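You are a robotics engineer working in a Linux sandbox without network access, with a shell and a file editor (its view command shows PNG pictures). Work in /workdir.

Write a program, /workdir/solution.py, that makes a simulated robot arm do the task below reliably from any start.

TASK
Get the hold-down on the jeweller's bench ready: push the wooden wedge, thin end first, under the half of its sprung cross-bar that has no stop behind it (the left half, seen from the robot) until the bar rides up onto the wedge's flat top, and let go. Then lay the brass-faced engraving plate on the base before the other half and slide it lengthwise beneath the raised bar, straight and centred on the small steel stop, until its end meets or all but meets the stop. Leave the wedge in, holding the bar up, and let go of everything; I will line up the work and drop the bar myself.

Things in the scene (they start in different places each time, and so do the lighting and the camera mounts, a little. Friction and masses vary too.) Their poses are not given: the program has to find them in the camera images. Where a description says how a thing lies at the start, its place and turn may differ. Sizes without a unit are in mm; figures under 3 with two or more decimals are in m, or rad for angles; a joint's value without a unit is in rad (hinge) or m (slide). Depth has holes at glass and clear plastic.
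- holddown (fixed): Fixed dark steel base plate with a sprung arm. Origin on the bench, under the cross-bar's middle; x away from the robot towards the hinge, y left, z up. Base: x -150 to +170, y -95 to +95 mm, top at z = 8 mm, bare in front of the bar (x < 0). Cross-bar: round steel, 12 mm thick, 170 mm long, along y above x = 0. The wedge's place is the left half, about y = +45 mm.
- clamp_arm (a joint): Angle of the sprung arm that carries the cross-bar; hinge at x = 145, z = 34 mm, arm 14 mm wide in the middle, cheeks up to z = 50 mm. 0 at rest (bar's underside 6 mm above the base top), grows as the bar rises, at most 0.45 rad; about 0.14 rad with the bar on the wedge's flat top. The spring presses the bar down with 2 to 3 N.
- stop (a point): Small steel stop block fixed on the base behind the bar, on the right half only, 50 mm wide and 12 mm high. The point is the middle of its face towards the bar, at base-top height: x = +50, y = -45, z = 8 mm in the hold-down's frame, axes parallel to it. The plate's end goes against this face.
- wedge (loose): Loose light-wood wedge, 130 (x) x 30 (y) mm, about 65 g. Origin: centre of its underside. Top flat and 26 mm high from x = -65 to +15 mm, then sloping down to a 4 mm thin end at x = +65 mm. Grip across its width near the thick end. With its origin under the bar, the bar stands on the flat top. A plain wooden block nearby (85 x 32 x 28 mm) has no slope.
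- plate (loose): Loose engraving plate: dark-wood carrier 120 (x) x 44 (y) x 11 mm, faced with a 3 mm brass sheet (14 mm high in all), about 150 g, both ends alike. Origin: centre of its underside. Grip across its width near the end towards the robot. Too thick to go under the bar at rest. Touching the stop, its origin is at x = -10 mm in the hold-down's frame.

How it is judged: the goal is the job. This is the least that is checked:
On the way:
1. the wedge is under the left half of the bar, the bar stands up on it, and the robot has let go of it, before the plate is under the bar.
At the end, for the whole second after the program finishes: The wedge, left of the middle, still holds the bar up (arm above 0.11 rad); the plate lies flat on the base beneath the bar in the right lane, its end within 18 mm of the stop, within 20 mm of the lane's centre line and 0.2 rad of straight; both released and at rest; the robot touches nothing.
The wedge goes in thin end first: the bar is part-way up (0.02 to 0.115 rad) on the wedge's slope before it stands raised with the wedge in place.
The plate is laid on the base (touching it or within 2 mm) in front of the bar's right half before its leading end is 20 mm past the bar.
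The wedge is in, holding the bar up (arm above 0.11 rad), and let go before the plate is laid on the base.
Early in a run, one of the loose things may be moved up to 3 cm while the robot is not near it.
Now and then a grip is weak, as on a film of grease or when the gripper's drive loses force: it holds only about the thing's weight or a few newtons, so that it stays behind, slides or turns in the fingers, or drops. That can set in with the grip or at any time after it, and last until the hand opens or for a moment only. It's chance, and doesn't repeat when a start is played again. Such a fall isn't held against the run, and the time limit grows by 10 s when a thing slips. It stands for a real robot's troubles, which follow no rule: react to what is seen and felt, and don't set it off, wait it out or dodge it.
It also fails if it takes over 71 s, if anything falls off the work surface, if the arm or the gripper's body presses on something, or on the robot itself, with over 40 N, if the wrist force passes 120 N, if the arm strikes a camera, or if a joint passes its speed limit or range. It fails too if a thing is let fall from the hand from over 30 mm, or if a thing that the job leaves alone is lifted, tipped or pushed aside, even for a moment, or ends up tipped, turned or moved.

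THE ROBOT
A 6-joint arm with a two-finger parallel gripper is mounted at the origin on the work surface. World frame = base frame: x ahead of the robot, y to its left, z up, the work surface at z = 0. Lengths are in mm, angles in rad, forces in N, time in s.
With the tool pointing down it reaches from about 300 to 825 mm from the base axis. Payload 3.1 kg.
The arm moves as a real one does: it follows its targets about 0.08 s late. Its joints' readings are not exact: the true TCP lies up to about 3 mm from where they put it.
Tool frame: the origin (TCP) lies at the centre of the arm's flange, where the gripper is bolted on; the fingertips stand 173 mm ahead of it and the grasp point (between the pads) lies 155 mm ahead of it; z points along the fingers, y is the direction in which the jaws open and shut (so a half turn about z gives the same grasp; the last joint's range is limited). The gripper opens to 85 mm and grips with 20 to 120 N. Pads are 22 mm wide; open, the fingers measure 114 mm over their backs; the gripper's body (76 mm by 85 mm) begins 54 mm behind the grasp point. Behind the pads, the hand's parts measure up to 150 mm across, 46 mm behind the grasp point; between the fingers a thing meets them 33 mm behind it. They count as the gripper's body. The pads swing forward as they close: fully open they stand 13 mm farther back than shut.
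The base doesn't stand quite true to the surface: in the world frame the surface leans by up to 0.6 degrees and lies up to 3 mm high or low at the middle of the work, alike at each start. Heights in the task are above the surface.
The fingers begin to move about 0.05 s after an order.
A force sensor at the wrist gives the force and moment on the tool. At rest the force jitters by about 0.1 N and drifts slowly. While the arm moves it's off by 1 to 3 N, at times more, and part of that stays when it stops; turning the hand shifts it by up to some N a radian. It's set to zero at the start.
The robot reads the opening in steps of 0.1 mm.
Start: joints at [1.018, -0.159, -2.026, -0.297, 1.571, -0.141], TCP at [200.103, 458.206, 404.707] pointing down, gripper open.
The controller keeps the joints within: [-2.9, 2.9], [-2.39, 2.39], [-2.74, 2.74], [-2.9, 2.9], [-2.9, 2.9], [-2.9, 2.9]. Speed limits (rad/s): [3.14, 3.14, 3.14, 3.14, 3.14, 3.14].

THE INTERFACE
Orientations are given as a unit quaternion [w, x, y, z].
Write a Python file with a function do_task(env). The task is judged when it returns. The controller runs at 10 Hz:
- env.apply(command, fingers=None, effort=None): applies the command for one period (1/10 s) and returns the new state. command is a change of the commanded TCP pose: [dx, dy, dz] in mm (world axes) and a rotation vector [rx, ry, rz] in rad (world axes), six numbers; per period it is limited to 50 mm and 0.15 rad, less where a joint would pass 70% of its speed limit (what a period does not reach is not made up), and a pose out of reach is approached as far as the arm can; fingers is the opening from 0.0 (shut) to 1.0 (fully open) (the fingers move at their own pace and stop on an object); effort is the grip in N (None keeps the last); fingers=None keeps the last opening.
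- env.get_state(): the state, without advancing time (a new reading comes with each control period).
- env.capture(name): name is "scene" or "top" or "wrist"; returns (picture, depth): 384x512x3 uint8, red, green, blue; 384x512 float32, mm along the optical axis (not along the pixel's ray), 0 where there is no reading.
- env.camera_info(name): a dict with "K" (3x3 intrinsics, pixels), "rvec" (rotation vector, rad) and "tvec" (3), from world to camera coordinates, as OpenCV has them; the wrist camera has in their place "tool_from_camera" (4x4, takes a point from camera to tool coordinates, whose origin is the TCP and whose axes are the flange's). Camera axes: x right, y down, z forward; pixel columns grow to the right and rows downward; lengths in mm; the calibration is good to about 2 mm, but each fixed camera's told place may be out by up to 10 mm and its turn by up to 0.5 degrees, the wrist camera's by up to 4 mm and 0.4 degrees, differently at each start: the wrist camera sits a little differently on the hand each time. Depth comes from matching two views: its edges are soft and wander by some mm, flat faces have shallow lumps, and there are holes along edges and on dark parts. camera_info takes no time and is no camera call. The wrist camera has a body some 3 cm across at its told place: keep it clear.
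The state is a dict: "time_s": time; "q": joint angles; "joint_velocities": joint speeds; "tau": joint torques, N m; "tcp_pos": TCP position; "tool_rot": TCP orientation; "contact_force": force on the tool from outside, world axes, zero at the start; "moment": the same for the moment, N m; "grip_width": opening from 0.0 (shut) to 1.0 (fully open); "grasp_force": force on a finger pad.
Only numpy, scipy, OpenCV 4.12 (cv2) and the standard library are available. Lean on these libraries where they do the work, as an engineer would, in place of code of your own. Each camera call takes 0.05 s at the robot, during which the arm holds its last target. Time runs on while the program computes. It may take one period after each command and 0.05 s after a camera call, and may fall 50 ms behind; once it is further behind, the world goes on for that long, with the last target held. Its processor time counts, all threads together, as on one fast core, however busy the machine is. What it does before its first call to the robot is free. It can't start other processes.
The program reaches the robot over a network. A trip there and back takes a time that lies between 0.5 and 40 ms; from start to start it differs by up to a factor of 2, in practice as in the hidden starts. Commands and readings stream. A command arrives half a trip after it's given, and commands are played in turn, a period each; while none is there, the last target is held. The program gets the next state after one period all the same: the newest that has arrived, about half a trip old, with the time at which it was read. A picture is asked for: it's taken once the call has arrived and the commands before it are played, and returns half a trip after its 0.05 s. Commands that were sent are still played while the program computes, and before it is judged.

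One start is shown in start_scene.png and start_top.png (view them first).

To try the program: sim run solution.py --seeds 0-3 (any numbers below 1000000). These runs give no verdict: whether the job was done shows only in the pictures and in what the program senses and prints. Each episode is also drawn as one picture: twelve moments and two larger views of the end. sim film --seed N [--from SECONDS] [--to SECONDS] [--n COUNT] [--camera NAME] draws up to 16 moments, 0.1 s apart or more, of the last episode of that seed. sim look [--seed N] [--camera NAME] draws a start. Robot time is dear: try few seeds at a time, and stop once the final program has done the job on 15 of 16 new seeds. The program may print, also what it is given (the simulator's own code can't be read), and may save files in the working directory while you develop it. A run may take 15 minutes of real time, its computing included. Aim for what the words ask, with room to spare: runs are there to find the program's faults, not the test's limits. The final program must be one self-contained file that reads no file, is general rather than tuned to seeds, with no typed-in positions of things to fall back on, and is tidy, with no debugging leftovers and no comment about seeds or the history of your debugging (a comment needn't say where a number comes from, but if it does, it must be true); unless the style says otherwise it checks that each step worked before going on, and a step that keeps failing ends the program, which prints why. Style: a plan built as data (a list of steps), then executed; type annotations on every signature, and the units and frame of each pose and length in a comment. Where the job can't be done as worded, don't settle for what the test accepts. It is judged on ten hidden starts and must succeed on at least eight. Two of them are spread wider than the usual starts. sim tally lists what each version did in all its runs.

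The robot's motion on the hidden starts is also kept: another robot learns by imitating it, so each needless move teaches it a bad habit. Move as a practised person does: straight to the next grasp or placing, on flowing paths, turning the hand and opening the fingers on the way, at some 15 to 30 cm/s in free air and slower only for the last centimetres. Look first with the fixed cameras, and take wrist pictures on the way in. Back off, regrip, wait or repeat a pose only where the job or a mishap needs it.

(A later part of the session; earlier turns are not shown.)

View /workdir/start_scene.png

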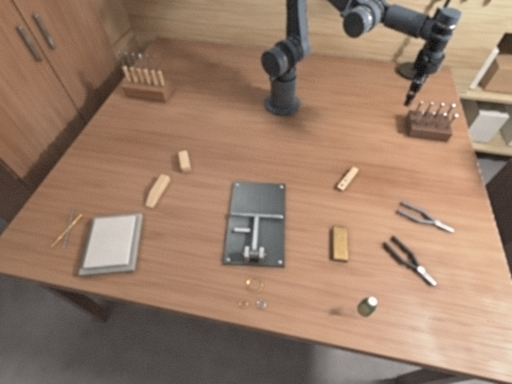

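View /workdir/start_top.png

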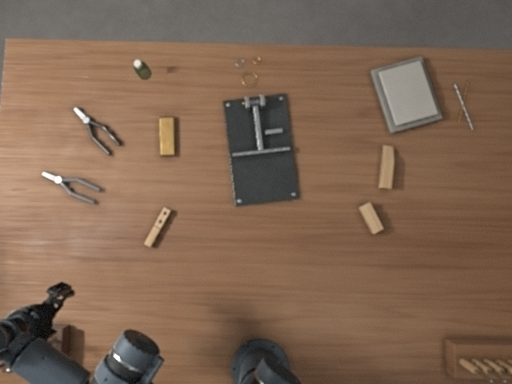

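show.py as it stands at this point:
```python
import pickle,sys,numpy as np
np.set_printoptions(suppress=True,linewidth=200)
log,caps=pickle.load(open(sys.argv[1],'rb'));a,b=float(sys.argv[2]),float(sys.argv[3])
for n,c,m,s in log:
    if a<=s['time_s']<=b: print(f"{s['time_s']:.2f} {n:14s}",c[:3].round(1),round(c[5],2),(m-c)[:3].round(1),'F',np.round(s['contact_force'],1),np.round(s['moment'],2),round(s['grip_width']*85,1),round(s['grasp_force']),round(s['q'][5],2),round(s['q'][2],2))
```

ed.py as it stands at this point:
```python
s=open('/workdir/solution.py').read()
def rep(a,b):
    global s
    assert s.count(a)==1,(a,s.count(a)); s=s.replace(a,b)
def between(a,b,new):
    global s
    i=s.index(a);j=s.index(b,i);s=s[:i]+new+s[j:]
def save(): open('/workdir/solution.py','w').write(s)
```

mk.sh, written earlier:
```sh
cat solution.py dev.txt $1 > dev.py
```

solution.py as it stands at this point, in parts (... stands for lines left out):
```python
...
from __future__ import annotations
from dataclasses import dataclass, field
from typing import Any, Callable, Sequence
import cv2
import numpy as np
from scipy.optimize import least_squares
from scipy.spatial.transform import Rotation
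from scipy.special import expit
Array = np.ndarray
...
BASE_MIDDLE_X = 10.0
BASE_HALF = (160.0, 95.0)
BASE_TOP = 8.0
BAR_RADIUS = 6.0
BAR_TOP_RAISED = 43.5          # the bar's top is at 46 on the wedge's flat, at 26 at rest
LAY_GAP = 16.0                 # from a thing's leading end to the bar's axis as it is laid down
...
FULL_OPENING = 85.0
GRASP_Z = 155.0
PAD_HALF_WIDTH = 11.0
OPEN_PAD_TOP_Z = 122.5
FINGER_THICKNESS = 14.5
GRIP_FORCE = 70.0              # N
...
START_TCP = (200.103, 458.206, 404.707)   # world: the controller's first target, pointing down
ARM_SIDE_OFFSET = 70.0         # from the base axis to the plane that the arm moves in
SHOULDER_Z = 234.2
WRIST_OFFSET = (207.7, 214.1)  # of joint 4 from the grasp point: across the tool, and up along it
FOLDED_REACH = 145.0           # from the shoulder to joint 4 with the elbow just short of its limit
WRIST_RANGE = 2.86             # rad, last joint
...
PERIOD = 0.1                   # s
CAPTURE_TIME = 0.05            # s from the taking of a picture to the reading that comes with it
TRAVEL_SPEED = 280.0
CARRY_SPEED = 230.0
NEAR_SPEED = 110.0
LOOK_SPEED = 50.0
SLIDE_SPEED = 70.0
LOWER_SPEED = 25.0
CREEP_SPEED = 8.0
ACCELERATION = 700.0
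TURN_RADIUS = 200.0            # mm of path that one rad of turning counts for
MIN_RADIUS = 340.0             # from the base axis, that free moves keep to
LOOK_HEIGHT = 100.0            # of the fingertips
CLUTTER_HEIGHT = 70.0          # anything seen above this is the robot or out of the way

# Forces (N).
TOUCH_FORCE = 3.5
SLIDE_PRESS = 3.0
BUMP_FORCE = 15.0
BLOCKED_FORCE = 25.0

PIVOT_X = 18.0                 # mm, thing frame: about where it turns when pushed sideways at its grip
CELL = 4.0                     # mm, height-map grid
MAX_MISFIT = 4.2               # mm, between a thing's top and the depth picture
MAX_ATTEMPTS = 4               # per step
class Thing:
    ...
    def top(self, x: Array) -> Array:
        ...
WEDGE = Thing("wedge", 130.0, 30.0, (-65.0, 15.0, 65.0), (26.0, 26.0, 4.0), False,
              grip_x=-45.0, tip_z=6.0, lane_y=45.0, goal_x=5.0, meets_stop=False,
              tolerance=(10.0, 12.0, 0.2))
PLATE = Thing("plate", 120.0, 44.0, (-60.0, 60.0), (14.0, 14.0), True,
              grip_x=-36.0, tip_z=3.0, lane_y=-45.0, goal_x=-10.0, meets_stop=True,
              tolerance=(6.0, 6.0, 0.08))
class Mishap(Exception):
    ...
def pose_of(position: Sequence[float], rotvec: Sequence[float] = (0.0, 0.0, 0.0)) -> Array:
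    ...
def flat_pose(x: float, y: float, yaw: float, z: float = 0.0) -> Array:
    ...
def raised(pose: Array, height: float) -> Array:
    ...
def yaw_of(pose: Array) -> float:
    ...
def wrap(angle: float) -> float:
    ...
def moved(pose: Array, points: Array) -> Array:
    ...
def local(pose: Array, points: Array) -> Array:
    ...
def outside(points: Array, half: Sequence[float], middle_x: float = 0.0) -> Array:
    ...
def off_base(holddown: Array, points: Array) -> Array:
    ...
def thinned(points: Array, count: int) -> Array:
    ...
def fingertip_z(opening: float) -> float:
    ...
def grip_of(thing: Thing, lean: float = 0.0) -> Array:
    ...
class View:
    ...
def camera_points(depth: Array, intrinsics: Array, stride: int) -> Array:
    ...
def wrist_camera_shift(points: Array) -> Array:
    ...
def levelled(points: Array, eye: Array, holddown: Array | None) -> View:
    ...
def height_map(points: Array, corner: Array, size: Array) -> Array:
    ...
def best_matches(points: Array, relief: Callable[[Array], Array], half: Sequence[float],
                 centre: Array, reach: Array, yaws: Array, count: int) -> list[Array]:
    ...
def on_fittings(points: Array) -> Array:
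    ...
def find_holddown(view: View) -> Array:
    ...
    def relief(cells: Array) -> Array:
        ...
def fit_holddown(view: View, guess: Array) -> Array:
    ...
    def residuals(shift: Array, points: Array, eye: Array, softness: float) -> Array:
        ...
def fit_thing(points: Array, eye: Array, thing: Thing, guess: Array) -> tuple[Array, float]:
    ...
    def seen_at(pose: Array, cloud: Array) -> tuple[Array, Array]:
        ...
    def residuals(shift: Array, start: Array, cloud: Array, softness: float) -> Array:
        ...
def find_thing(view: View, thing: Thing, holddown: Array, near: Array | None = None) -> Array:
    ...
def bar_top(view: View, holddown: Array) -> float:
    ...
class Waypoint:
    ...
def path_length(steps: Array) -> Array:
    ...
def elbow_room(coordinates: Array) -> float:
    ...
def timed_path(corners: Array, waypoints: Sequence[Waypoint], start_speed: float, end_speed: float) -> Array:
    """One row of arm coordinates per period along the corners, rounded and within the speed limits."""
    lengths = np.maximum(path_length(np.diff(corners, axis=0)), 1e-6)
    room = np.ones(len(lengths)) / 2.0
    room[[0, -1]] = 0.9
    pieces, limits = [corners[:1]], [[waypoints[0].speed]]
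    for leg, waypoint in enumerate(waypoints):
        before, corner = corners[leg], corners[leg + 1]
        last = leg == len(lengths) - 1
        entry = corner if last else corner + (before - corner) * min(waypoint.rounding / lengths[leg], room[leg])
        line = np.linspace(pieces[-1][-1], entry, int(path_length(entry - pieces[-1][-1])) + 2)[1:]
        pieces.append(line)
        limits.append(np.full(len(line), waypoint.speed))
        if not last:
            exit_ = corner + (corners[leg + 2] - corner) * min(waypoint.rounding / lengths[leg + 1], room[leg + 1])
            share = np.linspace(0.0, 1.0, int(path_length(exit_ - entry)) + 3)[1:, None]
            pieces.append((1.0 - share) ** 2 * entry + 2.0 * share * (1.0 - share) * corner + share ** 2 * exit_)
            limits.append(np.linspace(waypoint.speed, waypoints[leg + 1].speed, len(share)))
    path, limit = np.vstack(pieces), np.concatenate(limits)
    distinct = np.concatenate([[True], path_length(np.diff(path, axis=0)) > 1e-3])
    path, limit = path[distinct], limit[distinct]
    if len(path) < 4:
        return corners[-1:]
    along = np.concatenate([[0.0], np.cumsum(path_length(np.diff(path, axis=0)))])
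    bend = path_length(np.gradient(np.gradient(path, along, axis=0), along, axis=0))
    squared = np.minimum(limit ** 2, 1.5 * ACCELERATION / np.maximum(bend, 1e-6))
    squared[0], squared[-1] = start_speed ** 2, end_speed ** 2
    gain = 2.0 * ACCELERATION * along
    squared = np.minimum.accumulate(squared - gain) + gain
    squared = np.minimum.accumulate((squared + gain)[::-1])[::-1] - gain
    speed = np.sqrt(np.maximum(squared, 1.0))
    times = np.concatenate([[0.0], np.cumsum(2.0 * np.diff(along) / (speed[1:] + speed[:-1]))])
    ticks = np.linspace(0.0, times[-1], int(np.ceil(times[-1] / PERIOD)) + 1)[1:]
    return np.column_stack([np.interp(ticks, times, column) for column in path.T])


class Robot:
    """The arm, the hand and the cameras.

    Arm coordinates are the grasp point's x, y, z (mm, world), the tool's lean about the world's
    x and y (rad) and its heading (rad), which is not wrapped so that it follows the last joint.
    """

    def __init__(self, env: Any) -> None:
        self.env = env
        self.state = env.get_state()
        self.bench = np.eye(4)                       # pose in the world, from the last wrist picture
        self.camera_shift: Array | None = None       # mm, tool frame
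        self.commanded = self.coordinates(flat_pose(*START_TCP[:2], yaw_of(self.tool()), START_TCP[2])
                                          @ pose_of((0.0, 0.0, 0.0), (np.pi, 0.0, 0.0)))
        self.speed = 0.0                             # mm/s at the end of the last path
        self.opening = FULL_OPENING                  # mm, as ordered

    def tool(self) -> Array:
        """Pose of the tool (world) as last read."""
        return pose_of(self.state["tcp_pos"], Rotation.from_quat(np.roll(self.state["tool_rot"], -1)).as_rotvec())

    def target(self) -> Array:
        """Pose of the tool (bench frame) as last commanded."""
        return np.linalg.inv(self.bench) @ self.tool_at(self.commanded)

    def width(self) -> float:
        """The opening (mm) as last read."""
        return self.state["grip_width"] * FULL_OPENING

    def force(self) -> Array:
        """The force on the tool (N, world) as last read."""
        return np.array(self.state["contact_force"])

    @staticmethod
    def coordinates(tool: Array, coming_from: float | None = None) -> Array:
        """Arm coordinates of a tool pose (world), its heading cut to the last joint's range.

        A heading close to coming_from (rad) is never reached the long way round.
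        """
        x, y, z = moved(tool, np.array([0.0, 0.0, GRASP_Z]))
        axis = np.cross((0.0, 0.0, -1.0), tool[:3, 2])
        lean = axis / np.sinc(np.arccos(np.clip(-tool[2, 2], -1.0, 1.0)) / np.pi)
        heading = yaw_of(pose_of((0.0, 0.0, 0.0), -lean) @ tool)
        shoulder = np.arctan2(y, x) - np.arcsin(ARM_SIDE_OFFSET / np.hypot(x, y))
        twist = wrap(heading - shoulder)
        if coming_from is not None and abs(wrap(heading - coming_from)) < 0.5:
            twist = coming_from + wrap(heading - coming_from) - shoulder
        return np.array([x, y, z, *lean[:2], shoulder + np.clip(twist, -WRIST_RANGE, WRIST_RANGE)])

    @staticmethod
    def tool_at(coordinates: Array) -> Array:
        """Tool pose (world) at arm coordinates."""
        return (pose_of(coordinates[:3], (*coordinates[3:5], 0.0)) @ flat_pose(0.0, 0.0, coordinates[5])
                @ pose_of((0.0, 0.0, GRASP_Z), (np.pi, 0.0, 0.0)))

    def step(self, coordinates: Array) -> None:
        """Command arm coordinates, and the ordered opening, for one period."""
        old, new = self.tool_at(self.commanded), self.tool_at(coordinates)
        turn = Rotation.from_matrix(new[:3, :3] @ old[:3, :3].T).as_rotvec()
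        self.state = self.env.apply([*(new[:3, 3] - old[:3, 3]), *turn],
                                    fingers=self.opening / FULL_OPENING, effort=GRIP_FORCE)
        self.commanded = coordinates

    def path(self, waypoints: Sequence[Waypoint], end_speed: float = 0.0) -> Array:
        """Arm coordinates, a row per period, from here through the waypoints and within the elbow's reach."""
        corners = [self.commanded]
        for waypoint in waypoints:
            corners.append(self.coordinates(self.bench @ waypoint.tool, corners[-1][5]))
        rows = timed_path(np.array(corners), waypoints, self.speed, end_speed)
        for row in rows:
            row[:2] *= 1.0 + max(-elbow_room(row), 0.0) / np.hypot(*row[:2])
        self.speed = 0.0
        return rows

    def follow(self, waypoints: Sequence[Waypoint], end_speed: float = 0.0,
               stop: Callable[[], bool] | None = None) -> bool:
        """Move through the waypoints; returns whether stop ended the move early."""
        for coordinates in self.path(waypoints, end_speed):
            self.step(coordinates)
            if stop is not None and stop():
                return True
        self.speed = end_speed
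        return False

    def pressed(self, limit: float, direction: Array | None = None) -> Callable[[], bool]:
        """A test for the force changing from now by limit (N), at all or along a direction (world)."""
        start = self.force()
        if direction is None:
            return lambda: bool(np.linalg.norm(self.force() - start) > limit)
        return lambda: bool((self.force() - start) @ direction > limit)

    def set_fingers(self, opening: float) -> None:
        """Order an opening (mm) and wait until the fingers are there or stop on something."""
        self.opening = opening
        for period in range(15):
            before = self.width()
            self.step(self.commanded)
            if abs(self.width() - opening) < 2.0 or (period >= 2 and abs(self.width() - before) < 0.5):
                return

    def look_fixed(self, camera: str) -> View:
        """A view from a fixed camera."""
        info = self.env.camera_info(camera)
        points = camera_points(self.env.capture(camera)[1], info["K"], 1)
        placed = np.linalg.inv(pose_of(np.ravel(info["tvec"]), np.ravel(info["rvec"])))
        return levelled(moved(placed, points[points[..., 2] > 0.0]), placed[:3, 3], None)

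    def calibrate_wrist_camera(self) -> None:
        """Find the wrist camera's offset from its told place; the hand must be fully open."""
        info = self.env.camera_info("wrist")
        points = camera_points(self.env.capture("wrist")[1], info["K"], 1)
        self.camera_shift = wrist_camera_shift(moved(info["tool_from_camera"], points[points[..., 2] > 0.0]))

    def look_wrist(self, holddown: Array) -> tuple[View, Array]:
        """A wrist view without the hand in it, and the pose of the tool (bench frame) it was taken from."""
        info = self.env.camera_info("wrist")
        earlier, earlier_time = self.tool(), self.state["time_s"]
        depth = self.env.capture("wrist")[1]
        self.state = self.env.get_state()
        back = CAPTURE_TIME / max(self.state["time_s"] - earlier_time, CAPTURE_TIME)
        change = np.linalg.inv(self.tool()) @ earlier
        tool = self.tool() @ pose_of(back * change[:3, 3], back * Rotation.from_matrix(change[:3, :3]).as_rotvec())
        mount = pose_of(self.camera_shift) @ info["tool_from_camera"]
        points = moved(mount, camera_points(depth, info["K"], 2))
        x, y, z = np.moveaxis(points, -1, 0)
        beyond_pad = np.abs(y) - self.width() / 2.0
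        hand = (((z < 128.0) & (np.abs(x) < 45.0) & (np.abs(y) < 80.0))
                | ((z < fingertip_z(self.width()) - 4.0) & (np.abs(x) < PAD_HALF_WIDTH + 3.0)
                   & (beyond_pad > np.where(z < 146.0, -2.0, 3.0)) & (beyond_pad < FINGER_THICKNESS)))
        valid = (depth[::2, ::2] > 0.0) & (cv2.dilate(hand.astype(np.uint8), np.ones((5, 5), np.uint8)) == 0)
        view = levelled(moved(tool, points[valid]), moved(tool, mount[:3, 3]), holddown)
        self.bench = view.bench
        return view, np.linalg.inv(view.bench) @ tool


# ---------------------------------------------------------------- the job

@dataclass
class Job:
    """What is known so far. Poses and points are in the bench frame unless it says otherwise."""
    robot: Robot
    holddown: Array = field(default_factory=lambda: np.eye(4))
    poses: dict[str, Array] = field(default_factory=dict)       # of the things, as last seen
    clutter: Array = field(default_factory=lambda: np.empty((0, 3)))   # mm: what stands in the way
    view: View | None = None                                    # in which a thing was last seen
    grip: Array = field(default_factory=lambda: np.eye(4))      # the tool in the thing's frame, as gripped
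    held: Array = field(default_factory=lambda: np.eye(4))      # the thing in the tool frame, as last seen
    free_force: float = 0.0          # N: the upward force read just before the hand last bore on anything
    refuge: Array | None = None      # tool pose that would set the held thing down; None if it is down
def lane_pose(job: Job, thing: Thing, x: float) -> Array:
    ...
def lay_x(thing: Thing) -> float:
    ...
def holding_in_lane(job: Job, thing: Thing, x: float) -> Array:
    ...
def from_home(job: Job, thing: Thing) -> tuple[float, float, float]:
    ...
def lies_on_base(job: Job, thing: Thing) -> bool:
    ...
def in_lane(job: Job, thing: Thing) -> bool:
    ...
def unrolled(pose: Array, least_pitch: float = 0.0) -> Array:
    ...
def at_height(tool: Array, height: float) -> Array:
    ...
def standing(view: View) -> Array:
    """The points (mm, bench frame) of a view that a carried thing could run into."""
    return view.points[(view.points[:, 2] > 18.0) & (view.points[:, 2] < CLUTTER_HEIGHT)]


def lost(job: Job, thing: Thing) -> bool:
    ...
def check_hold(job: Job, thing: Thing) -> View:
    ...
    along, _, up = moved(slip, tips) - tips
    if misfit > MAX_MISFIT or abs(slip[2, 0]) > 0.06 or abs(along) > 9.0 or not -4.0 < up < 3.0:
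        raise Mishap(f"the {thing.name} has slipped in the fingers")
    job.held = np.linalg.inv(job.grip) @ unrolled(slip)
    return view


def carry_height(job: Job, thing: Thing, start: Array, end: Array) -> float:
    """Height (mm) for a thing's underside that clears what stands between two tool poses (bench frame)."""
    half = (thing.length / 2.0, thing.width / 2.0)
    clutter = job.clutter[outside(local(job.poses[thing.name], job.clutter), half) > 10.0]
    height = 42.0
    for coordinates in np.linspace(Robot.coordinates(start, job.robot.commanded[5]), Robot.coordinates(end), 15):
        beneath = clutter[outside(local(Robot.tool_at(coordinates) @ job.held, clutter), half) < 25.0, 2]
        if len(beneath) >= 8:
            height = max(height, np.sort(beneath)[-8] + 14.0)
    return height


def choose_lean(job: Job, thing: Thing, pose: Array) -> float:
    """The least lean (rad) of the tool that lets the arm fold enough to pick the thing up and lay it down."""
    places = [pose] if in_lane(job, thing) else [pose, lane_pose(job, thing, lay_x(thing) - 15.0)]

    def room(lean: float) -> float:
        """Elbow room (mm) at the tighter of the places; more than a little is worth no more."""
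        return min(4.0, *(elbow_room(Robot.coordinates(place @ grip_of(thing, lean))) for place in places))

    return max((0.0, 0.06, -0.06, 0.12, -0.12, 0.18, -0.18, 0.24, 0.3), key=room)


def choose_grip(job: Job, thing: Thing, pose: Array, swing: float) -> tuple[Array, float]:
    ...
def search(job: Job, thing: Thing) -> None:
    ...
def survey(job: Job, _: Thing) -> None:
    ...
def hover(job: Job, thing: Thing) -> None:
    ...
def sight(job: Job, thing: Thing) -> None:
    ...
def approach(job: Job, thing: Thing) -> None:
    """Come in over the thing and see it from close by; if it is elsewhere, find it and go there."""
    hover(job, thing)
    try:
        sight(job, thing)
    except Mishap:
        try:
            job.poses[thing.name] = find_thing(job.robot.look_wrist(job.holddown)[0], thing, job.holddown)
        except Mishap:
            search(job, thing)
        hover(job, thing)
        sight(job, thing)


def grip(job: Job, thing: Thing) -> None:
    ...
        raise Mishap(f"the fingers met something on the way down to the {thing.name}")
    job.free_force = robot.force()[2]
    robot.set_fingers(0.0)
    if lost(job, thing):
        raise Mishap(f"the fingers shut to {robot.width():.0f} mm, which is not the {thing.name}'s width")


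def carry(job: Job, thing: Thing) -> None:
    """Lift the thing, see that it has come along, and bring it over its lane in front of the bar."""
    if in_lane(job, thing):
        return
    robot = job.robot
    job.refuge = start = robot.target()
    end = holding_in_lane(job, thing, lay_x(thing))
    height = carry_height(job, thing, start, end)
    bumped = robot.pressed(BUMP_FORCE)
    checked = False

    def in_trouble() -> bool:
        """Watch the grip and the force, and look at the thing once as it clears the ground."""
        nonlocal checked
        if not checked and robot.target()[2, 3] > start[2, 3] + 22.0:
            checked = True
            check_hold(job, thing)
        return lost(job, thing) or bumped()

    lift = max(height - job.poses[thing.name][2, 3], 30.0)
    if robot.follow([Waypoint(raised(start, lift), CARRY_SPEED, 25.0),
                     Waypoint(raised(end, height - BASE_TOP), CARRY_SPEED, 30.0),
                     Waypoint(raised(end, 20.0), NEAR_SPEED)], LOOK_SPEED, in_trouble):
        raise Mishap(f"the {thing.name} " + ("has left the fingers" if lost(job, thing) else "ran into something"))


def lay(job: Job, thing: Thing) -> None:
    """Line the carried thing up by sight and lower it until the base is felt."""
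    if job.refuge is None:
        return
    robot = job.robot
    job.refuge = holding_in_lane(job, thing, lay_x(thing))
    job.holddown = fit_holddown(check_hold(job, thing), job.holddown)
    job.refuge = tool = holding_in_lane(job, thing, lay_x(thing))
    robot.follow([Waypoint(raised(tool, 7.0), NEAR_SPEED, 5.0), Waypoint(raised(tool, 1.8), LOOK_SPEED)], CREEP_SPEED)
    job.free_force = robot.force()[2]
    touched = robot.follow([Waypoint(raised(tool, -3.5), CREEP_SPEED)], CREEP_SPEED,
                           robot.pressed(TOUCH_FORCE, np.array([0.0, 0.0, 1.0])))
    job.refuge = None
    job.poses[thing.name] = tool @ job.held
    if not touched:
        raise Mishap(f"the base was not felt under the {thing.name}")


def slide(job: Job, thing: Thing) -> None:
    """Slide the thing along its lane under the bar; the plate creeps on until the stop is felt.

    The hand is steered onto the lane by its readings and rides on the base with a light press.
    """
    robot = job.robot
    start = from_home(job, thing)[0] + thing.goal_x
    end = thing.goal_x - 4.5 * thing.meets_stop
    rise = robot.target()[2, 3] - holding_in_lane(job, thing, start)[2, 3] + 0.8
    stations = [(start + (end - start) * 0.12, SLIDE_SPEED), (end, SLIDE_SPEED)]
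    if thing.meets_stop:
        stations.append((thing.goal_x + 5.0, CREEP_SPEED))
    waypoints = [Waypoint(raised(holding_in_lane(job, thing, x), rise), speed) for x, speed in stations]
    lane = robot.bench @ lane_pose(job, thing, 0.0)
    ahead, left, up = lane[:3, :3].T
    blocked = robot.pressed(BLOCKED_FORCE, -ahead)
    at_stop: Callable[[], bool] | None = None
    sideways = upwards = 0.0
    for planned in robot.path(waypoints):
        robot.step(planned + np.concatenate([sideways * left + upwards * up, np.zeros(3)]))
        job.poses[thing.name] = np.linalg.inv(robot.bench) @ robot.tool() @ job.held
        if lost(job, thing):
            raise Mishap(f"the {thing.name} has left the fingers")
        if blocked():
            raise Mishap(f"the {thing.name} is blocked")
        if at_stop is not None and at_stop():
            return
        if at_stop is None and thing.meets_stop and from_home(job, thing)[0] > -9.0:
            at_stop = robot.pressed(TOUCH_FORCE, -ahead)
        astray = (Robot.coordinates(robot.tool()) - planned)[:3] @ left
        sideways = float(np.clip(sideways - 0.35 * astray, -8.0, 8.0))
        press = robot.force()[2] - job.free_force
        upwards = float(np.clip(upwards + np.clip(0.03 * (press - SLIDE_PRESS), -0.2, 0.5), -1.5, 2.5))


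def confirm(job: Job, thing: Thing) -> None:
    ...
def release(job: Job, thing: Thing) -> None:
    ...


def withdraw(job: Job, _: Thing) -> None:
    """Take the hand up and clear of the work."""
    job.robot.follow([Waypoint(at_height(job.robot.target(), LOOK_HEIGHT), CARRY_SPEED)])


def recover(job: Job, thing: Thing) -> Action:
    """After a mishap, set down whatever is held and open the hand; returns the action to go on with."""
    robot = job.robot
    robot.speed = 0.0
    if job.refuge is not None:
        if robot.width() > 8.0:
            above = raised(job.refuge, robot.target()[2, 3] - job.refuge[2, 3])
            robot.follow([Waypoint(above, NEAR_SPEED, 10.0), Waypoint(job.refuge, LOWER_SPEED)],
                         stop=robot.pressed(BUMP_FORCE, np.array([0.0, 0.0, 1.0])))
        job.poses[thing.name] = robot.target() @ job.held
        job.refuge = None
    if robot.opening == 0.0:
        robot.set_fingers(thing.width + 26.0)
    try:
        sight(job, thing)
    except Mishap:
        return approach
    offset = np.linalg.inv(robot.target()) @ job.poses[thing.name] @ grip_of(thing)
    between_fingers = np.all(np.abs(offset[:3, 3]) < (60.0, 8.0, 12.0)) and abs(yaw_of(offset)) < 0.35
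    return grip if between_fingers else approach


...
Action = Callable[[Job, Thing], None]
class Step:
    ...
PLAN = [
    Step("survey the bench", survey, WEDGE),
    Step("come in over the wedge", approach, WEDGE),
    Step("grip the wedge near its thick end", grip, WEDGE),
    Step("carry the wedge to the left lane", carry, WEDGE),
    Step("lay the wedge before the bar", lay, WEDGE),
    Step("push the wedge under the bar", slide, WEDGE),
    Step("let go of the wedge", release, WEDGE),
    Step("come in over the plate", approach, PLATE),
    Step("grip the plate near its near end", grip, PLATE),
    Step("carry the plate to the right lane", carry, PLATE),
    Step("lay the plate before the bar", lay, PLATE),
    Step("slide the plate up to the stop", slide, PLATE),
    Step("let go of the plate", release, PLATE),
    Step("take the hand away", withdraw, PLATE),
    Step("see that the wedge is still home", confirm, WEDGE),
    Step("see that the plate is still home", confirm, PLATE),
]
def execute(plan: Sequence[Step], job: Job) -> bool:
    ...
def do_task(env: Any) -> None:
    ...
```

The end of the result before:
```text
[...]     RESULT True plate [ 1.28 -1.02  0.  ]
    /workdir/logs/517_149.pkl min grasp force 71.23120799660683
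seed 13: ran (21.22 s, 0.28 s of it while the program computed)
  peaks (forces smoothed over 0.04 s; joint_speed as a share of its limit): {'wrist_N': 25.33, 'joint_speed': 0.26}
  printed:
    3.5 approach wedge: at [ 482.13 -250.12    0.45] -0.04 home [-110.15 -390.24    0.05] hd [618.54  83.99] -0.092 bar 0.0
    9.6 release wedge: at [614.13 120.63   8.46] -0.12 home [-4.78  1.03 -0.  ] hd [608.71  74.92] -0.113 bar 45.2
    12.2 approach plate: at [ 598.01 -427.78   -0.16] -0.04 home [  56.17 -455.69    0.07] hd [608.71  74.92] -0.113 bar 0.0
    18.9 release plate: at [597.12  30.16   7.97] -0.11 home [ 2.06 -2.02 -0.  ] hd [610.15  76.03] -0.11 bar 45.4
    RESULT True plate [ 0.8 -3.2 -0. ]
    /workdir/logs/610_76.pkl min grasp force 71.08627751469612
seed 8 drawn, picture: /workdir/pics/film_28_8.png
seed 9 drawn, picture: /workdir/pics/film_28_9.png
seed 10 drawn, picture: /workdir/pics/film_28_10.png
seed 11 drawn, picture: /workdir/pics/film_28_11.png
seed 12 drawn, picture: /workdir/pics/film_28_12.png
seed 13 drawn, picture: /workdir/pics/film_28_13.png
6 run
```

```bash
cd /workdir; python3 show.py logs/556_44.pkl 14.2 18.5; python3 show.py logs/610_76.pkl 16.3 18.9; sim film --seed 4 --from 14.4 --to 17.4 --n 12 --camera wrist
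```

View /workdir/pics/film_28_11.png

```text
14.24 grip plate     [382.8 317.5  16. ] 0.02 [0.8 2.6 9. ] F [ 0.2  1.8 -0.2] [ 0.08  0.01 -0.02] 70.0 0 0.53 -2.28
14.34 grip plate     [382.8 317.4  13. ] 0.02 [0.4 2.  4.3] F [-0.9  1.5 -1.1] [ 0.06  0.02 -0.02] 70.0 0 0.53 -2.28
14.44 grip plate     [382.8 317.4  13. ] 0.02 [0.3 1.5 1.3] F [ 0.3  1.6 -0. ] [0.06 0.01 0.  ] 65.4 0 0.53 -2.29
14.54 grip plate     [382.8 317.4  13. ] 0.02 [0.4 1.1 1. ] F [0.  2.  0.3] [ 0.04  0.   -0.04] 50.9 0 0.53 -2.29
14.64 grip plate     [382.8 317.4  13. ] 0.02 [0.9 1.1 1.4] F [ 0.3  3.  11.1] [ 0.16 -0.    0.02] 41.6 73 0.53 -2.29
14.74 grip plate     [382.8 317.4  13. ] 0.02 [0.9 0.9 1.4] F [-0.6  2.6  4.3] [ 0.05  0.12 -0.04] 41.6 72 0.53 -2.29
14.84 carry plate    [382.8 317.5  16.3] 0.02 [ 0.8  0.7 -2. ] F [1.2 3.1 3.6] [ 0.28 -0.19 -0.02] 41.6 72 0.53 -2.29
14.94 carry plate    [382.9 317.6  26. ] 0.02 [ -1.3  -1.5 -10.8] F [-0.8  1.9 -2.5] [ 0.06  0.04 -0.01] 43.6 5 0.53 -2.29
15.04 carry plate    [383.  317.8  42.1] 0.02 [ -1.2  -2.3 -16. ] F [-0.   1.3 -0.9] [ 0.1  -0.01 -0.02] 40.3 0 0.53 -2.29
15.20 carry plate    [382.9 317.8  38.8] 0.02 [-1.4 -2.1 -0.8] F [ 0.2  2.3 -0.7] [ 0.1   0.   -0.02] 15.1 0 0.53 -2.29
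15.30 carry plate    [382.9 317.7  34.3] 0.02 [-1.  -2.   2.7] F [0.4 2.4 0.1] [ 0.05 -0.   -0.01] 0.6 0 0.53 -2.29
15.40 carry plate    [382.9 317.7  31.5] 0.02 [-0.5 -1.7  2.1] F [0.2 1.6 0.3] [ 0.06 -0.   -0.03] 0.0 0 0.53 -2.29
15.50 carry plate    [382.9 317.7  29. ] 0.02 [-0.1 -1.5  1.7] F [-0.1  2.3  0.1] [ 0.06  0.01 -0.03] 0.0 0 0.53 -2.29
15.60 carry plate    [382.9 317.6  26.6] 0.02 [ 0.1 -1.3  1.6] F [0.1 2.4 0.3] [ 0.06  0.01 -0.04] 0.0 0 0.53 -2.29
15.70 carry plate    [382.9 317.6  24.2] 0.02 [ 1.2 -0.4  3.1] F [-2.4  0.3 10.5] [-0.26  0.45 -0.05] 0.0 5 0.53 -2.29
15.80 carry plate    [382.8 317.5  21.8] 0.02 [2.8 1.  5.5] F [-4.5 -0.  20.4] [-0.41  0.87 -0.08] 0.0 10 0.53 -2.29
15.90 carry plate    [382.8 317.5  21.8] 0.02 [3.7 2.9 5.6] F [ 1.3  4.  18.5] [ 0.68 -0.08  0.  ] 4.5 9 0.54 -2.28
16.00 carry plate    [382.8 317.5  21.8] 0.02 [3.6 3.7 5.6] F [ 0.2  5.3 16.9] [ 0.5  -0.06  0.06] 19.5 8 0.53 -2.28
16.10 carry plate    [382.8 317.5  21.8] 0.02 [3.  3.3 4.7] F [ 0.3  4.5 10.1] [ 0.32 -0.07  0.03] 34.3 5 0.53 -2.28
16.20 carry plate    [382.8 317.5  21.8] 0.02 [2.1 2.4 2.9] F [-0.8  2.1 -0.5] [ 0.05  0.03 -0.02] 49.3 0 0.53 -2.29
16.30 carry plate    [382.8 317.5  21.8] 0.02 [2.  2.4 2.5] F [-0.3  1.9 -0.2] [ 0.05  0.02 -0.02] 63.8 0 0.53 -2.29
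16.40 carry plate    [382.8 317.5  21.8] 0.02 [1.5 2.1 1.9] F [-0.2  2.   0.1] [ 0.05 -0.01 -0.02] 70.0 0 0.53 -2.29
16.57 approach plate [382.9 317.6  25. ] 0.02 [-0.2  1.  -3. ] F [ 0.4  1.5 -0.1] [ 0.08 -0.01 -0.02] 70.0 0 0.53 -2.29
16.67 approach plate [382.9 317.7  34.3] 0.02 [ -1.7  -0.5 -10.4] F [ 0.3  1.5 -1.2] [ 0.05  0.03 -0.02] 70.0 0 0.53 -2.29
16.77 approach plate [383.  317.8  49.8] 0.02 [ -2.   -1.5 -15.7] F [ 0.7  2.2 -0.8] [ 0.07 -0.01 -0.02] 70.0 0 0.53 -2.29
16.87 approach plate [383.3 316.8  71.5] 0.03 [ -3.5  -2.5 -22.5] F [-0.4  3.  -1.2] [ 0.05  0.01 -0.02] 70.0 0 0.53 -2.29
16.97 approach plate [383.7 313.3  92.3] 0.05 [ -3.3  -0.2 -21.9] F [0.  2.4 0.8] [ 0.09 -0.01 -0.02] 70.0 0 0.52 -2.28
17.07 approach plate [384.3 306.7 105.5] 0.09 [ -3.    3.2 -15.4] F [1.2 2.7 1.6] [ 0.09 -0.02 -0.02] 70.0 0 0.48 -2.27
17.17 approach plate [384.9 299.2 109.2] 0.14 [-2.8  5.6 -6.8] F [-0.4  2.8  1.2] [ 0.08  0.   -0.01] 70.0 0 0.43 -2.27
17.27 approach plate [385.1 296.5 109.2] 0.15 [-0.4  3.6 -0.8] F [0.1 1.6 1.3] [ 0.06 -0.01 -0.01] 70.0 0 0.39 -2.27
17.43 grip plate     [385.  296.5 106. ] 0.15 [ 1.1 -2.1  1.6] F [-0.   1.7 -0. ] [ 0.05  0.   -0.01] 70.0 0 0.37 -2.28
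17.53 grip plate     [384.9 296.3  96.7] 0.15 [ 2.6 -2.8  8.7] F [-0.3  3.5  1.8] [ 0.1   0.01 -0.02] 70.0 0 0.36 -2.28
17.63 grip plate     [384.6 296.   81.1] 0.15 [ 2.6 -2.4 13.6] F [-0.   0.7  0.6] [ 0.09  0.   -0.01] 70.0 0 0.36 -2.29
17.73 grip plate     [384.4 295.7  61.8] 0.14 [ 2.5 -2.2 16.6] F [1.2 1.7 0.9] [ 0.07 -0.   -0.02] 70.0 0 0.37 -2.31
17.83 grip plate     [384.2 295.4  46.9] 0.14 [ 1.6 -2.6 12.9] F [-1.   0.7  0.2] [ 0.05  0.02 -0.03] 70.0 0 0.37 -2.32
17.93 grip plate     [384.1 295.3  35.6] 0.14 [ 1.5 -2.6  9.8] F [-0.2  2.8 -0.1] [ 0.05  0.01 -0.04] 70.0 0 0.37 -2.32
18.03 grip plate     [384.1 295.1  25.2] 0.14 [ 1.6 -2.4  9.1] F [-0.   1.4  0.8] [ 0.06  0.02 -0.02] 70.0 0 0.37 -2.33
18.13 grip plate     [384.  295.   16.2] 0.14 [ 1.6 -2.4  8. ] F [0.2 2.  0.3] [ 0.05  0.   -0.02] 70.0 0 0.37 -2.33
18.23 grip plate     [384.  294.9  13. ] 0.14 [ 1.3 -2.7  3.3] F [ 0.3  1.4 -1.1] [ 0.05  0.02 -0.01] 70.0 0 0.37 -2.33
18.33 grip plate     [384.  294.9  13. ] 0.14 [ 1.6 -2.7  0.6] F [ 0.1  1.6 -1.1] [ 0.05  0.02 -0.02] 65.4 0 0.37 -2.33
18.43 grip plate     [384.  294.9  13. ] 0.14 [ 1.7 -2.3  0.5] F [-0.1  1.9  0.1] [ 0.08  0.01 -0.01] 50.9 0 0.37 -2.33
16.31 carry plate    [492.5  43.3  42. ] -0.11 [ 2.7  1.7 11.7] F [ 0.9  2.1 -2.7] [ 0.03  0.09 -0.04] 41.7 73 0.06 -2.29
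16.48 lay plate      [493.4  43.8  35.4] -0.12 [2.3 1.  9.1] F [2.1 1.8 0.1] [ 0.   -0.03 -0.04] 41.7 73 0.06 -2.3
16.57 lay plate      [494.   44.2  27.8] -0.12 [1.3 0.4 8.5] F [ 1.7  0.9 -0.7] [ 0.01  0.07 -0.06] 41.7 73 0.07 -2.3
16.68 lay plate      [494.   44.1  24.7] -0.12 [0.3 0.3 3.5] F [ 1.7  1.8 -1.3] [ 0.01  0.09 -0.05] 41.7 73 0.07 -2.3
16.77 lay plate      [494.   44.1  23.9] -0.12 [0.2 0.1 1.1] F [ 1.9  1.3 -1.2] [ 0.04  0.06 -0.05] 41.7 73 0.07 -2.3
16.88 lay plate      [494.   44.1  23.2] -0.12 [0.3 0.1 1. ] F [ 1.9  1.6 -1.3] [ 0.    0.05 -0.05] 41.7 73 0.07 -2.3
16.98 lay plate      [494.   44.1  22.4] -0.12 [0.3 0.  1. ] F [1.3 1.5 1.3] [-0.02  0.17 -0.07] 41.7 73 0.07 -2.3
17.07 lay plate      [494.   44.1  21.6] -0.12 [ 0.9 -0.1  1.7] F [0.1 2.1 5.3] [-0.05  0.33 -0.08] 41.7 74 0.07 -2.3
17.18 slide plate    [497.4  43.7  22. ] -0.12 [-2.   0.2  1.3] F [-3.5  2.  17.6] [-0.01  0.99 -0.07] 41.7 75 0.07 -2.3
17.27 slide plate    [504.1  43.   22.9] -0.12 [-5.5  0.9  0.4] F [-1.3  2.2  9.6] [-0.    0.62 -0.06] 41.7 74 0.07 -2.29
17.38 slide plate    [510.9  42.2  23.1] -0.12 [-6.4  1.5  0.2] F [-0.3  1.9  6.9] [ 0.01  0.48 -0.05] 41.7 74 0.07 -2.27
17.48 slide plate    [517.7  41.2  23.3] -0.12 [-6.6  2.2  0.1] F [-0.7  1.5  7.5] [ 0.    0.46 -0.07] 41.7 74 0.07 -2.25
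17.57 slide plate    [524.4  40.1  23.4] -0.12 [-6.8  3.  -0.1] F [-0.3  1.8  6.6] [ 0.01  0.44 -0.06] 41.7 74 0.07 -2.23
17.68 slide plate    [531.1  38.8  23.6] -0.12 [-6.9  3.9 -0.2] F [-0.5  1.9  6.1] [ 0.04  0.4  -0.07] 41.7 74 0.07 -2.21
17.77 slide plate    [537.8  37.4  23.7] -0.12 [-7.   4.2 -0.3] F [0.5 1.2 6. ] [ 0.04  0.37 -0.06] 41.7 74 0.07 -2.18
17.88 slide plate    [544.5  36.1  23.8] -0.12 [-7.1  4.2 -0.4] F [-0.4  1.4  5.8] [ 0.04  0.37 -0.05] 41.7 74 0.07 -2.16
17.98 slide plate    [551.3  35.   23.9] -0.12 [-7.1  4.1 -0.5] F [-0.2  1.8  5.9] [ 0.07  0.37 -0.05] 41.7 74 0.07 -2.14
18.07 slide plate    [555.6  34.4  24.1] -0.12 [-5.5  3.8 -0.6] F [0.1 1.3 5.5] [ 0.05  0.33 -0.06] 41.7 74 0.07 -2.12
18.18 slide plate    [556.5  34.2  24.2] -0.12 [-2.7  3.3 -0.7] F [0.7 1.4 4.6] [ 0.05  0.24 -0.04] 41.7 74 0.06 -2.11
18.27 slide plate    [557.3  34.1  24.3] -0.12 [-2.1  2.4 -0.8] F [1.1 1.9 2.9] [ 0.06  0.14 -0.04] 41.7 74 0.06 -2.1
18.38 slide plate    [558.1  34.4  24.3] -0.12 [-1.8  1.3 -0.8] F [1.1 2.  1.6] [ 0.02  0.1  -0.05] 41.7 74 0.06 -2.1
18.48 slide plate    [558.9  34.8  24.3] -0.12 [-1.6  0.3 -0.8] F [1.1 1.5 0.7] [ 0.01  0.09 -0.04] 41.7 73 0.06 -2.1
18.57 slide plate    [559.8  35.5  24.2] -0.12 [-2.3 -0.3 -0.8] F [-15.6   1.2  14.7] [ 0.15  3.14 -0.15] 41.7 75 0.06 -2.09
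18.68 release plate  [559.8  35.5  24.2] -0.12 [-2.1 -0.4 -1.6] F [ 2.4  1.3 -2.1] [ 0.04 -0.03 -0.06] 46.4 0 0.06 -2.09
18.77 release plate  [559.8  35.5  24.2] -0.12 [-0.6 -1.8 -0.7] F [1.7 1.2 0.1] [-0.02 -0.01 -0.04] 60.9 0 0.06 -2.09
18.88 release plate  [559.8  35.5  24.2] -0.12 [-0.4 -3.2 -0.5] F [ 1.9  1.3 -0.2] [ 0.01  0.01 -0.03] 66.0 0 0.06 -2.09
picture: /workdir/pics/part_0_4.png
```

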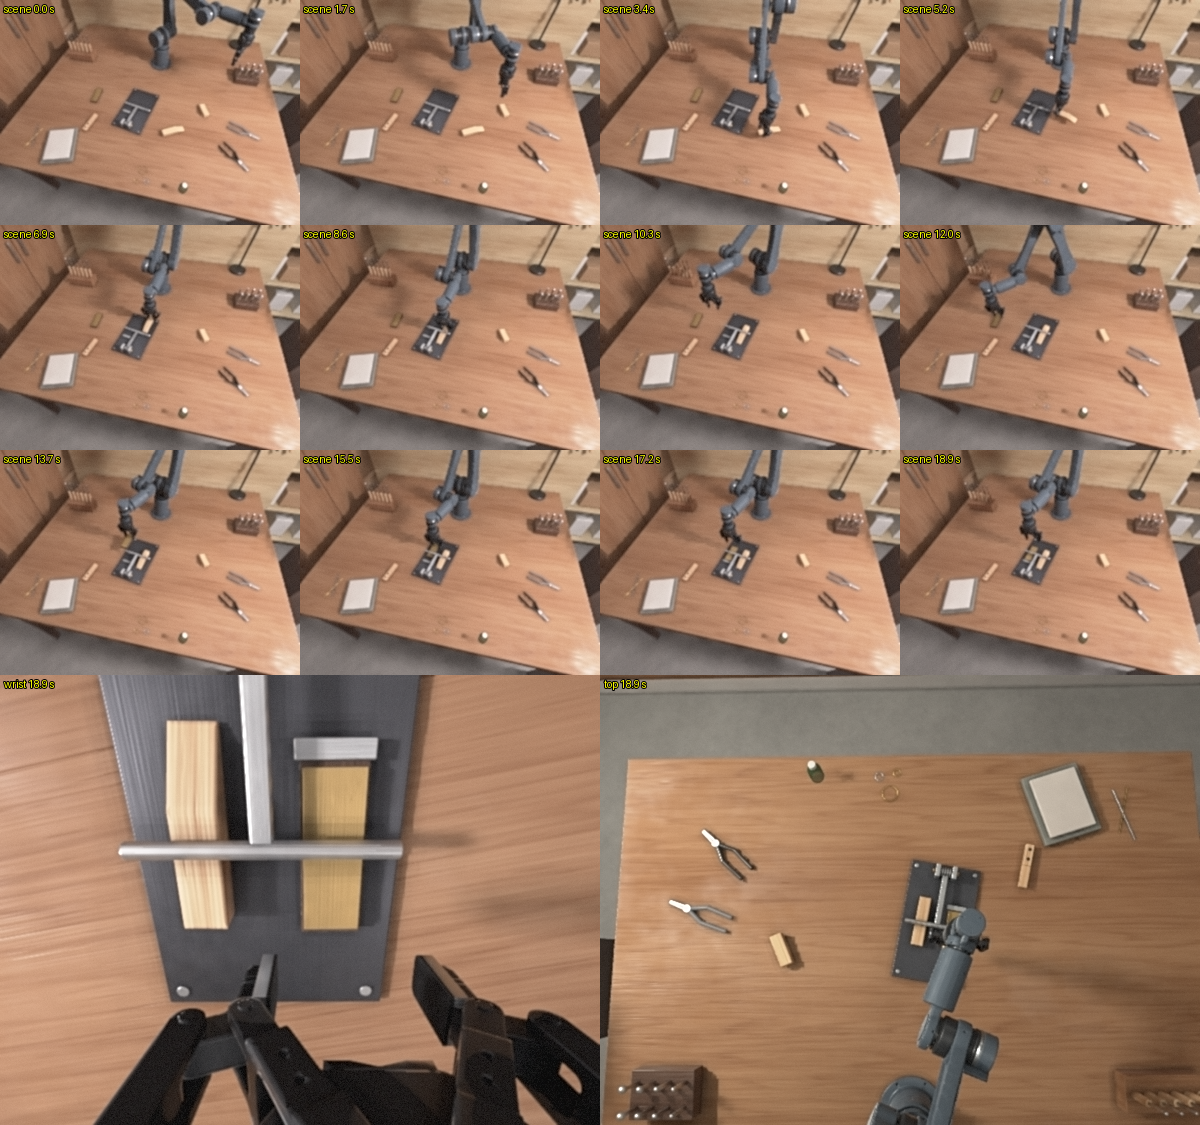

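```bash
cd /workdir; python3 - <<'E'
from ed import *
rep("BUMP_FORCE = 15.0","WEAK_GRIP = 25.0\nBUMP_FORCE = 15.0")
rep("    rise = robot.target()[2, 3] - holding_in_lane(job, thing, start)[2, 3] + 0.8\n","    rise = robot.reading()[2, 3] - holding_in_lane(job, thing, start)[2, 3]\n")
rep("np.linalg.inv(robot.bench) @ robot.tool() @ job.held","robot.reading() @ job.held")
rep('''    def target(self)''','''    def reading(self) -> Array:
        """Pose of the tool (bench frame) as last read."""
        return np.linalg.inv(self.bench) @ self.tool()

    def target(self)''')
rep("    sideways = upwards = 0.0\n","    astray = sideways = upwards = 0.0          # mm\n")
rep("[sideways * left + upwards * up,","[(sideways - 0.5 * astray) * left + upwards * up,")
rep("astray = (Robot.coordinates(robot.tool()) - planned)[:3] @ left","astray = float(np.clip((Robot.coordinates(robot.tool()) - planned)[:3] @ left, -6.0, 6.0))")
rep("sideways - 0.35 * astray, -8.0, 8.0","sideways - 0.2 * astray, -6.0, 6.0")
rep("(view.points[:, 2] > 18.0)","(view.points[:, 2] > 7.0)")
between("def carry_height","def choose_lean",'''def tallest_beneath(job: Job, thing: Thing, tool: Array) -> float:
    """Height (mm) of what stands under and around the held thing at a tool pose (bench frame); 0 if nothing."""
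    half = (thing.length / 2.0, thing.width / 2.0)
    points = job.clutter[outside(local(tool @ job.held, job.clutter), half) < 25.0]
    heights = points[outside(local(job.poses[thing.name], points), half) > 18.0, 2]
    return float(np.sort(heights)[-8]) if len(heights) >= 8 else 0.0


''')
between("def carry(","def lay(",'''def carry(job: Job, thing: Thing) -> None:
    """Lift the thing, see that it has come along, and bring it over its lane in front of the bar."""
    if in_lane(job, thing):
        return
    robot = job.robot
    start, end = robot.target(), holding_in_lane(job, thing, lay_x(thing))
    job.refuges = [start, end]
    route = np.linspace(Robot.coordinates(start, robot.commanded[5]), Robot.coordinates(end), 15)
    height = max(CARRY_HEIGHT, *(tallest_beneath(job, thing, Robot.tool_at(row)) + 14.0 for row in route))
    bumped = robot.pressed(BUMP_FORCE)
    looked = False

    def in_trouble() -> bool:
        """Watch the grip and the force; look at the thing as it clears the ground and while the grip is weak."""
        nonlocal looked
        clear = robot.target()[2, 3] > start[2, 3] + 22.0
        if (clear and not looked) or robot.state["grasp_force"] < WEAK_GRIP:
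            looked = clear
            check_hold(job, thing)
        return bumped()

    lift = max(height - job.poses[thing.name][2, 3], 30.0)
    if robot.follow([Waypoint(raised(start, lift), CARRY_SPEED, 25.0),
                     Waypoint(raised(end, height - BASE_TOP), CARRY_SPEED, 30.0),
                     Waypoint(raised(end, 20.0), NEAR_SPEED)], LOOK_SPEED, in_trouble):
        raise Mishap(f"the {thing.name} ran into something")


''')
rep("CLUTTER_HEIGHT = 70.0 ","CARRY_HEIGHT = 42.0            # of a carried thing's underside, at the least\nCLUTTER_HEIGHT = 70.0 ")
rep("    refuge: Array | None = None      # tool pose that would set the held thing down; None if it is down","    refuges: list[Array] = field(default_factory=list)          # tool poses that set a lifted thing down")
rep('''    if job.refuge is None:
        return
    robot = job.robot
    job.refuge = holding_in_lane(job, thing, lay_x(thing))
''','''    if not job.refuges:
        return
    robot = job.robot
''')
rep("    job.refuge = tool = holding","    tool = holding")
rep('''    job.refuge = None
    job.poses[thing.name] = tool @ job.held''','''    job.refuges = []
    job.poses[thing.name] = tool @ job.held''')
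between("def recover","    try:\n        sight(job, thing)\n    except Mishap:\n        return approach",'''def set_down(job: Job, thing: Thing) -> None:
    """Lower a lifted thing onto free ground, unless it has dropped out of the fingers or does so on the way."""
    robot = job.robot
    here = robot.target()
    if tallest_beneath(job, thing, here) == 0.0:
        job.refuges.append(raised(here, -(here @ job.held)[2, 3]))
    refuge = min(job.refuges, key=lambda tool: np.linalg.norm(tool[:2, 3] - here[:2, 3]))
    landed = robot.pressed(BUMP_FORCE, np.array([0.0, 0.0, 1.0]))

    def gone() -> bool:
        """Whether the fingers have nothing between them."""
        return robot.width() < 8.0 or (robot.state["grasp_force"] < 0.1 and robot.width() < thing.width - 2.5)

    if not gone():
        robot.follow([Waypoint(raised(refuge, here[2, 3] - refuge[2, 3]), NEAR_SPEED, 10.0),
                      Waypoint(refuge, LOWER_SPEED)], stop=lambda: gone() or landed())
    job.poses[thing.name] = robot.reading() @ job.held
    job.refuges = []


def recover(job: Job, thing: Thing) -> Action:
    """After a mishap, set down whatever is held and open the hand; returns the action to go on with."""
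    robot = job.robot
    robot.speed = 0.0
    if job.refuges:
        set_down(job, thing)
    if robot.opening == 0.0:
        robot.set_fingers(thing.width + 26.0)
''')
save()
E
cat > inj.txt <<'E'

SC=eval(open('/workdir/scen.txt').read())
_do=do_task
def do_task(env):
    st={'n':0,'on':False,'done':False,'k':0}
    ap=env.apply
    class E:
        def __getattr__(s,n): return getattr(env,n)
        def apply(s,c,fingers=None,effort=None):
            if st['on']:
                st['k']+=1
                if fingers>0 or st['k']>SC[3]: st['on']=False
                else: fingers=SC[2]/85
            return ap(c,fingers=fingers,effort=effort)
    def inject(job,cur,c):
        if cur==SC[0] and not st['done']:
            st['n']+=1
            if st['n']>SC[1]: st['on']=st['done']=True; print('   inject at',job.robot.state['time_s'])
    globals()['inject']=inject
    _do(E())
E
sh mk.sh inj.txt
t(){ echo "$2" > scen.txt; echo "== $2"; sim run dev.py --seeds $1-$1 | grep -v "hold \[\|survey\|lay [wp].*: at\|confirm [wp].*: at\|1 run"; }
t 0 "('carry wedge',9,34,3)"; t 1 "('slide wedge',3,31,99)"; t 3 "('carry plate',15,48,3)"; t 6 "('carry wedge',7,29.8,99)"
```

```text
== ('carry wedge',9,34,3)
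seed 0: ran (20.22 s, 0.27 s of it while the program computed)
  peaks (forces smoothed over 0.04 s; joint_speed as a share of its limit): {'wrist_N': 15.26, 'joint_speed': 0.32}
  printed:
    2.3 approach wedge: at [609.17 276.39   0.42] -0.91 home [  9.52 171.73  -0.71] hd [551.74  66.9 ] -0.201 bar 8.9
       inject at 4.45
    4.6 s: could not carry the wedge to the left lane: the wedge has slipped in the fingers
    6.2 approach wedge: at [523.35 188.35   0.51] -0.24 home [-48.93  72.37  -0.03] hd [541.87  64.41] -0.21 bar 25.5
    10.8 release wedge: at [557.11 106.32   8.49] -0.22 home [-0.42 -0.32 -0.01] hd [543.28  63.59] -0.211 bar 45.2
    12.6 approach plate: at [ 541.76 -198.73   -0.07] -0.12 home [  63.41 -211.83    0.09] hd [543.28  63.59] -0.211 bar 44.5
    18.0 release plate: at [526.55  20.82   7.92] -0.21 home [ 1.3  -1.35 -0.01] hd [544.44  64.45] -0.204 bar 45.4
    RESULT True plate [ 1.82 -1.98  0.  ]
    /workdir/logs/543_65.pkl min grasp force 0.0
seed 0 drawn, picture: /workdir/pics/film_29_0.png
== ('slide wedge',3,31,99)
seed 1: ran (20.96 s, 0.27 s of it while the program computed)
  peaks (forces smoothed over 0.04 s; joint_speed as a share of its limit): {'wrist_N': 19.65, 'joint_speed': 0.41}
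  printed:
    1.7 approach wedge: at [321.62 307.17   0.28] 1.83 home [-186.19  157.02    1.65] hd [535.54 140.21] 0.177 bar 0.0
       inject at 6.3083
    7.7 s: could not let go of the wedge: the wedge is -70 mm along, +2 mm across and -0.00 rad from its place
    7.7 release wedge: at [469.65 157.46   8.4 ] 0.16 home [-69.61   1.34  -0.01] hd [541.07 122.5 ] 0.167 bar 25.2
    8.7 approach wedge: at [469.67 156.15   8.3 ] 0.15 home [-69.92  -1.01  -0.01] hd [540.84 123.23] 0.162 bar 25.5
    11.3 release wedge: at [536.81 167.64   8.28] 0.16 home [-1.8  -0.53 -0.  ] hd [540.84 123.23] 0.162 bar 45.2
    12.9 approach plate: at [553.48 360.72  -0.08] -0.09 home [ 60.86 277.32  -0.25] hd [540.84 123.23] 0.162 bar 9.3
    18.7 release plate: at [542.64  78.68   7.93] 0.16 home [ 2.65  0.74 -0.  ] hd [542.56 123.55] 0.166 bar 45.3
    RESULT True plate [ 1.11 -0.1  -0.  ]
    /workdir/logs/541_124.pkl min grasp force 0.0
seed 1 drawn, picture: /workdir/pics/film_30_1.png
== ('carry plate',15,48,3)
seed 3: ran (21.72 s, 0.35 s of it while the program computed)
  peaks (forces smoothed over 0.04 s; joint_speed as a share of its limit): {'wrist_N': 18.41, 'joint_speed': 0.29}
  printed:
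    2.3 approach wedge: at [583.44 337.39   0.31] 1.22 home [ 78.82 244.04   1.19] hd [508.44  45.94] 0.03 bar 0.0
    7.9 release wedge: at [509.84  93.28   8.45] 0.0 home [ 0.1  -0.2  -0.01] hd [505.18  48.43] 0.01 bar 45.2
    9.7 approach plate: at [449.39 355.42  -0.11] 0.0 home [-42.78 352.52  -0.01] hd [505.18  48.43] 0.01 bar 0.0
       inject at 12.425
    12.6 s: could not carry the plate to the right lane: the plate has slipped in the fingers
    14.4 approach plate: at [392.34 124.07   8.  ] 0.46 home [-101.15  122.17    0.46] hd [504.15  47.87] 0.009 bar 45.1
    19.4 release plate: at [499.44   5.2    7.92] 0.02 home [1.87 0.51 0.  ] hd [506.7   49.85] 0.02 bar 45.3
    RESULT True plate [-0.28 -0.46  0.01]
    /workdir/logs/506_50.pkl min grasp force 0.0
seed 3 drawn, picture: /workdir/pics/film_31_3.png
== ('carry wedge',7,29.8,99)
seed 6: ran (25.37 s, 0.47 s of it while the program computed)
  peaks (forces smoothed over 0.04 s; joint_speed as a share of its limit): {'wrist_N': 16.06, 'joint_speed': 0.32}
  printed:
    3.3 approach wedge: at [ 401.53 -211.11    0.39] -0.3 home [-129.21 -307.43   -0.26] hd [535.77  46.34] -0.039 bar 8.9
       inject at 5.2833
    7.0 s: could not carry the wedge to the left lane: the wedge has slipped in the fingers
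    11.0 s: could not let go of the wedge: the wedge is -12 mm along, -1 mm across and +0.01 rad from its place
    11.0 release wedge: at [533.8   90.67  10.4 ] -0.01 home [-8.68 -0.78  0.02] hd [535.77  46.34] -0.039 bar 45.4
    12.4 s: could not carry the wedge to the left lane: the wedge has slipped in the fingers
    15.4 release wedge: at [544.15  89.47   8.27] -0.03 home [ 1.7  -1.57  0.01] hd [535.77  46.34] -0.039 bar 45.3
    17.4 approach plate: at [ 626.51 -180.41   -0.05] 0.25 home [ 109.42 -178.07    0.29] hd [535.77  46.34] -0.039 bar 44.8
    23.1 release plate: at [527.32   3.29   7.95] -0.06 home [1.83 0.34 0.  ] hd [538.31  47.34] -0.064 bar 45.4
    RESULT True plate [ 1.54 -0.52  0.02]
    /workdir/logs/537_48.pkl min grasp force 0.0
seed 6 drawn, picture: /workdir/pics/film_32_6.png
```

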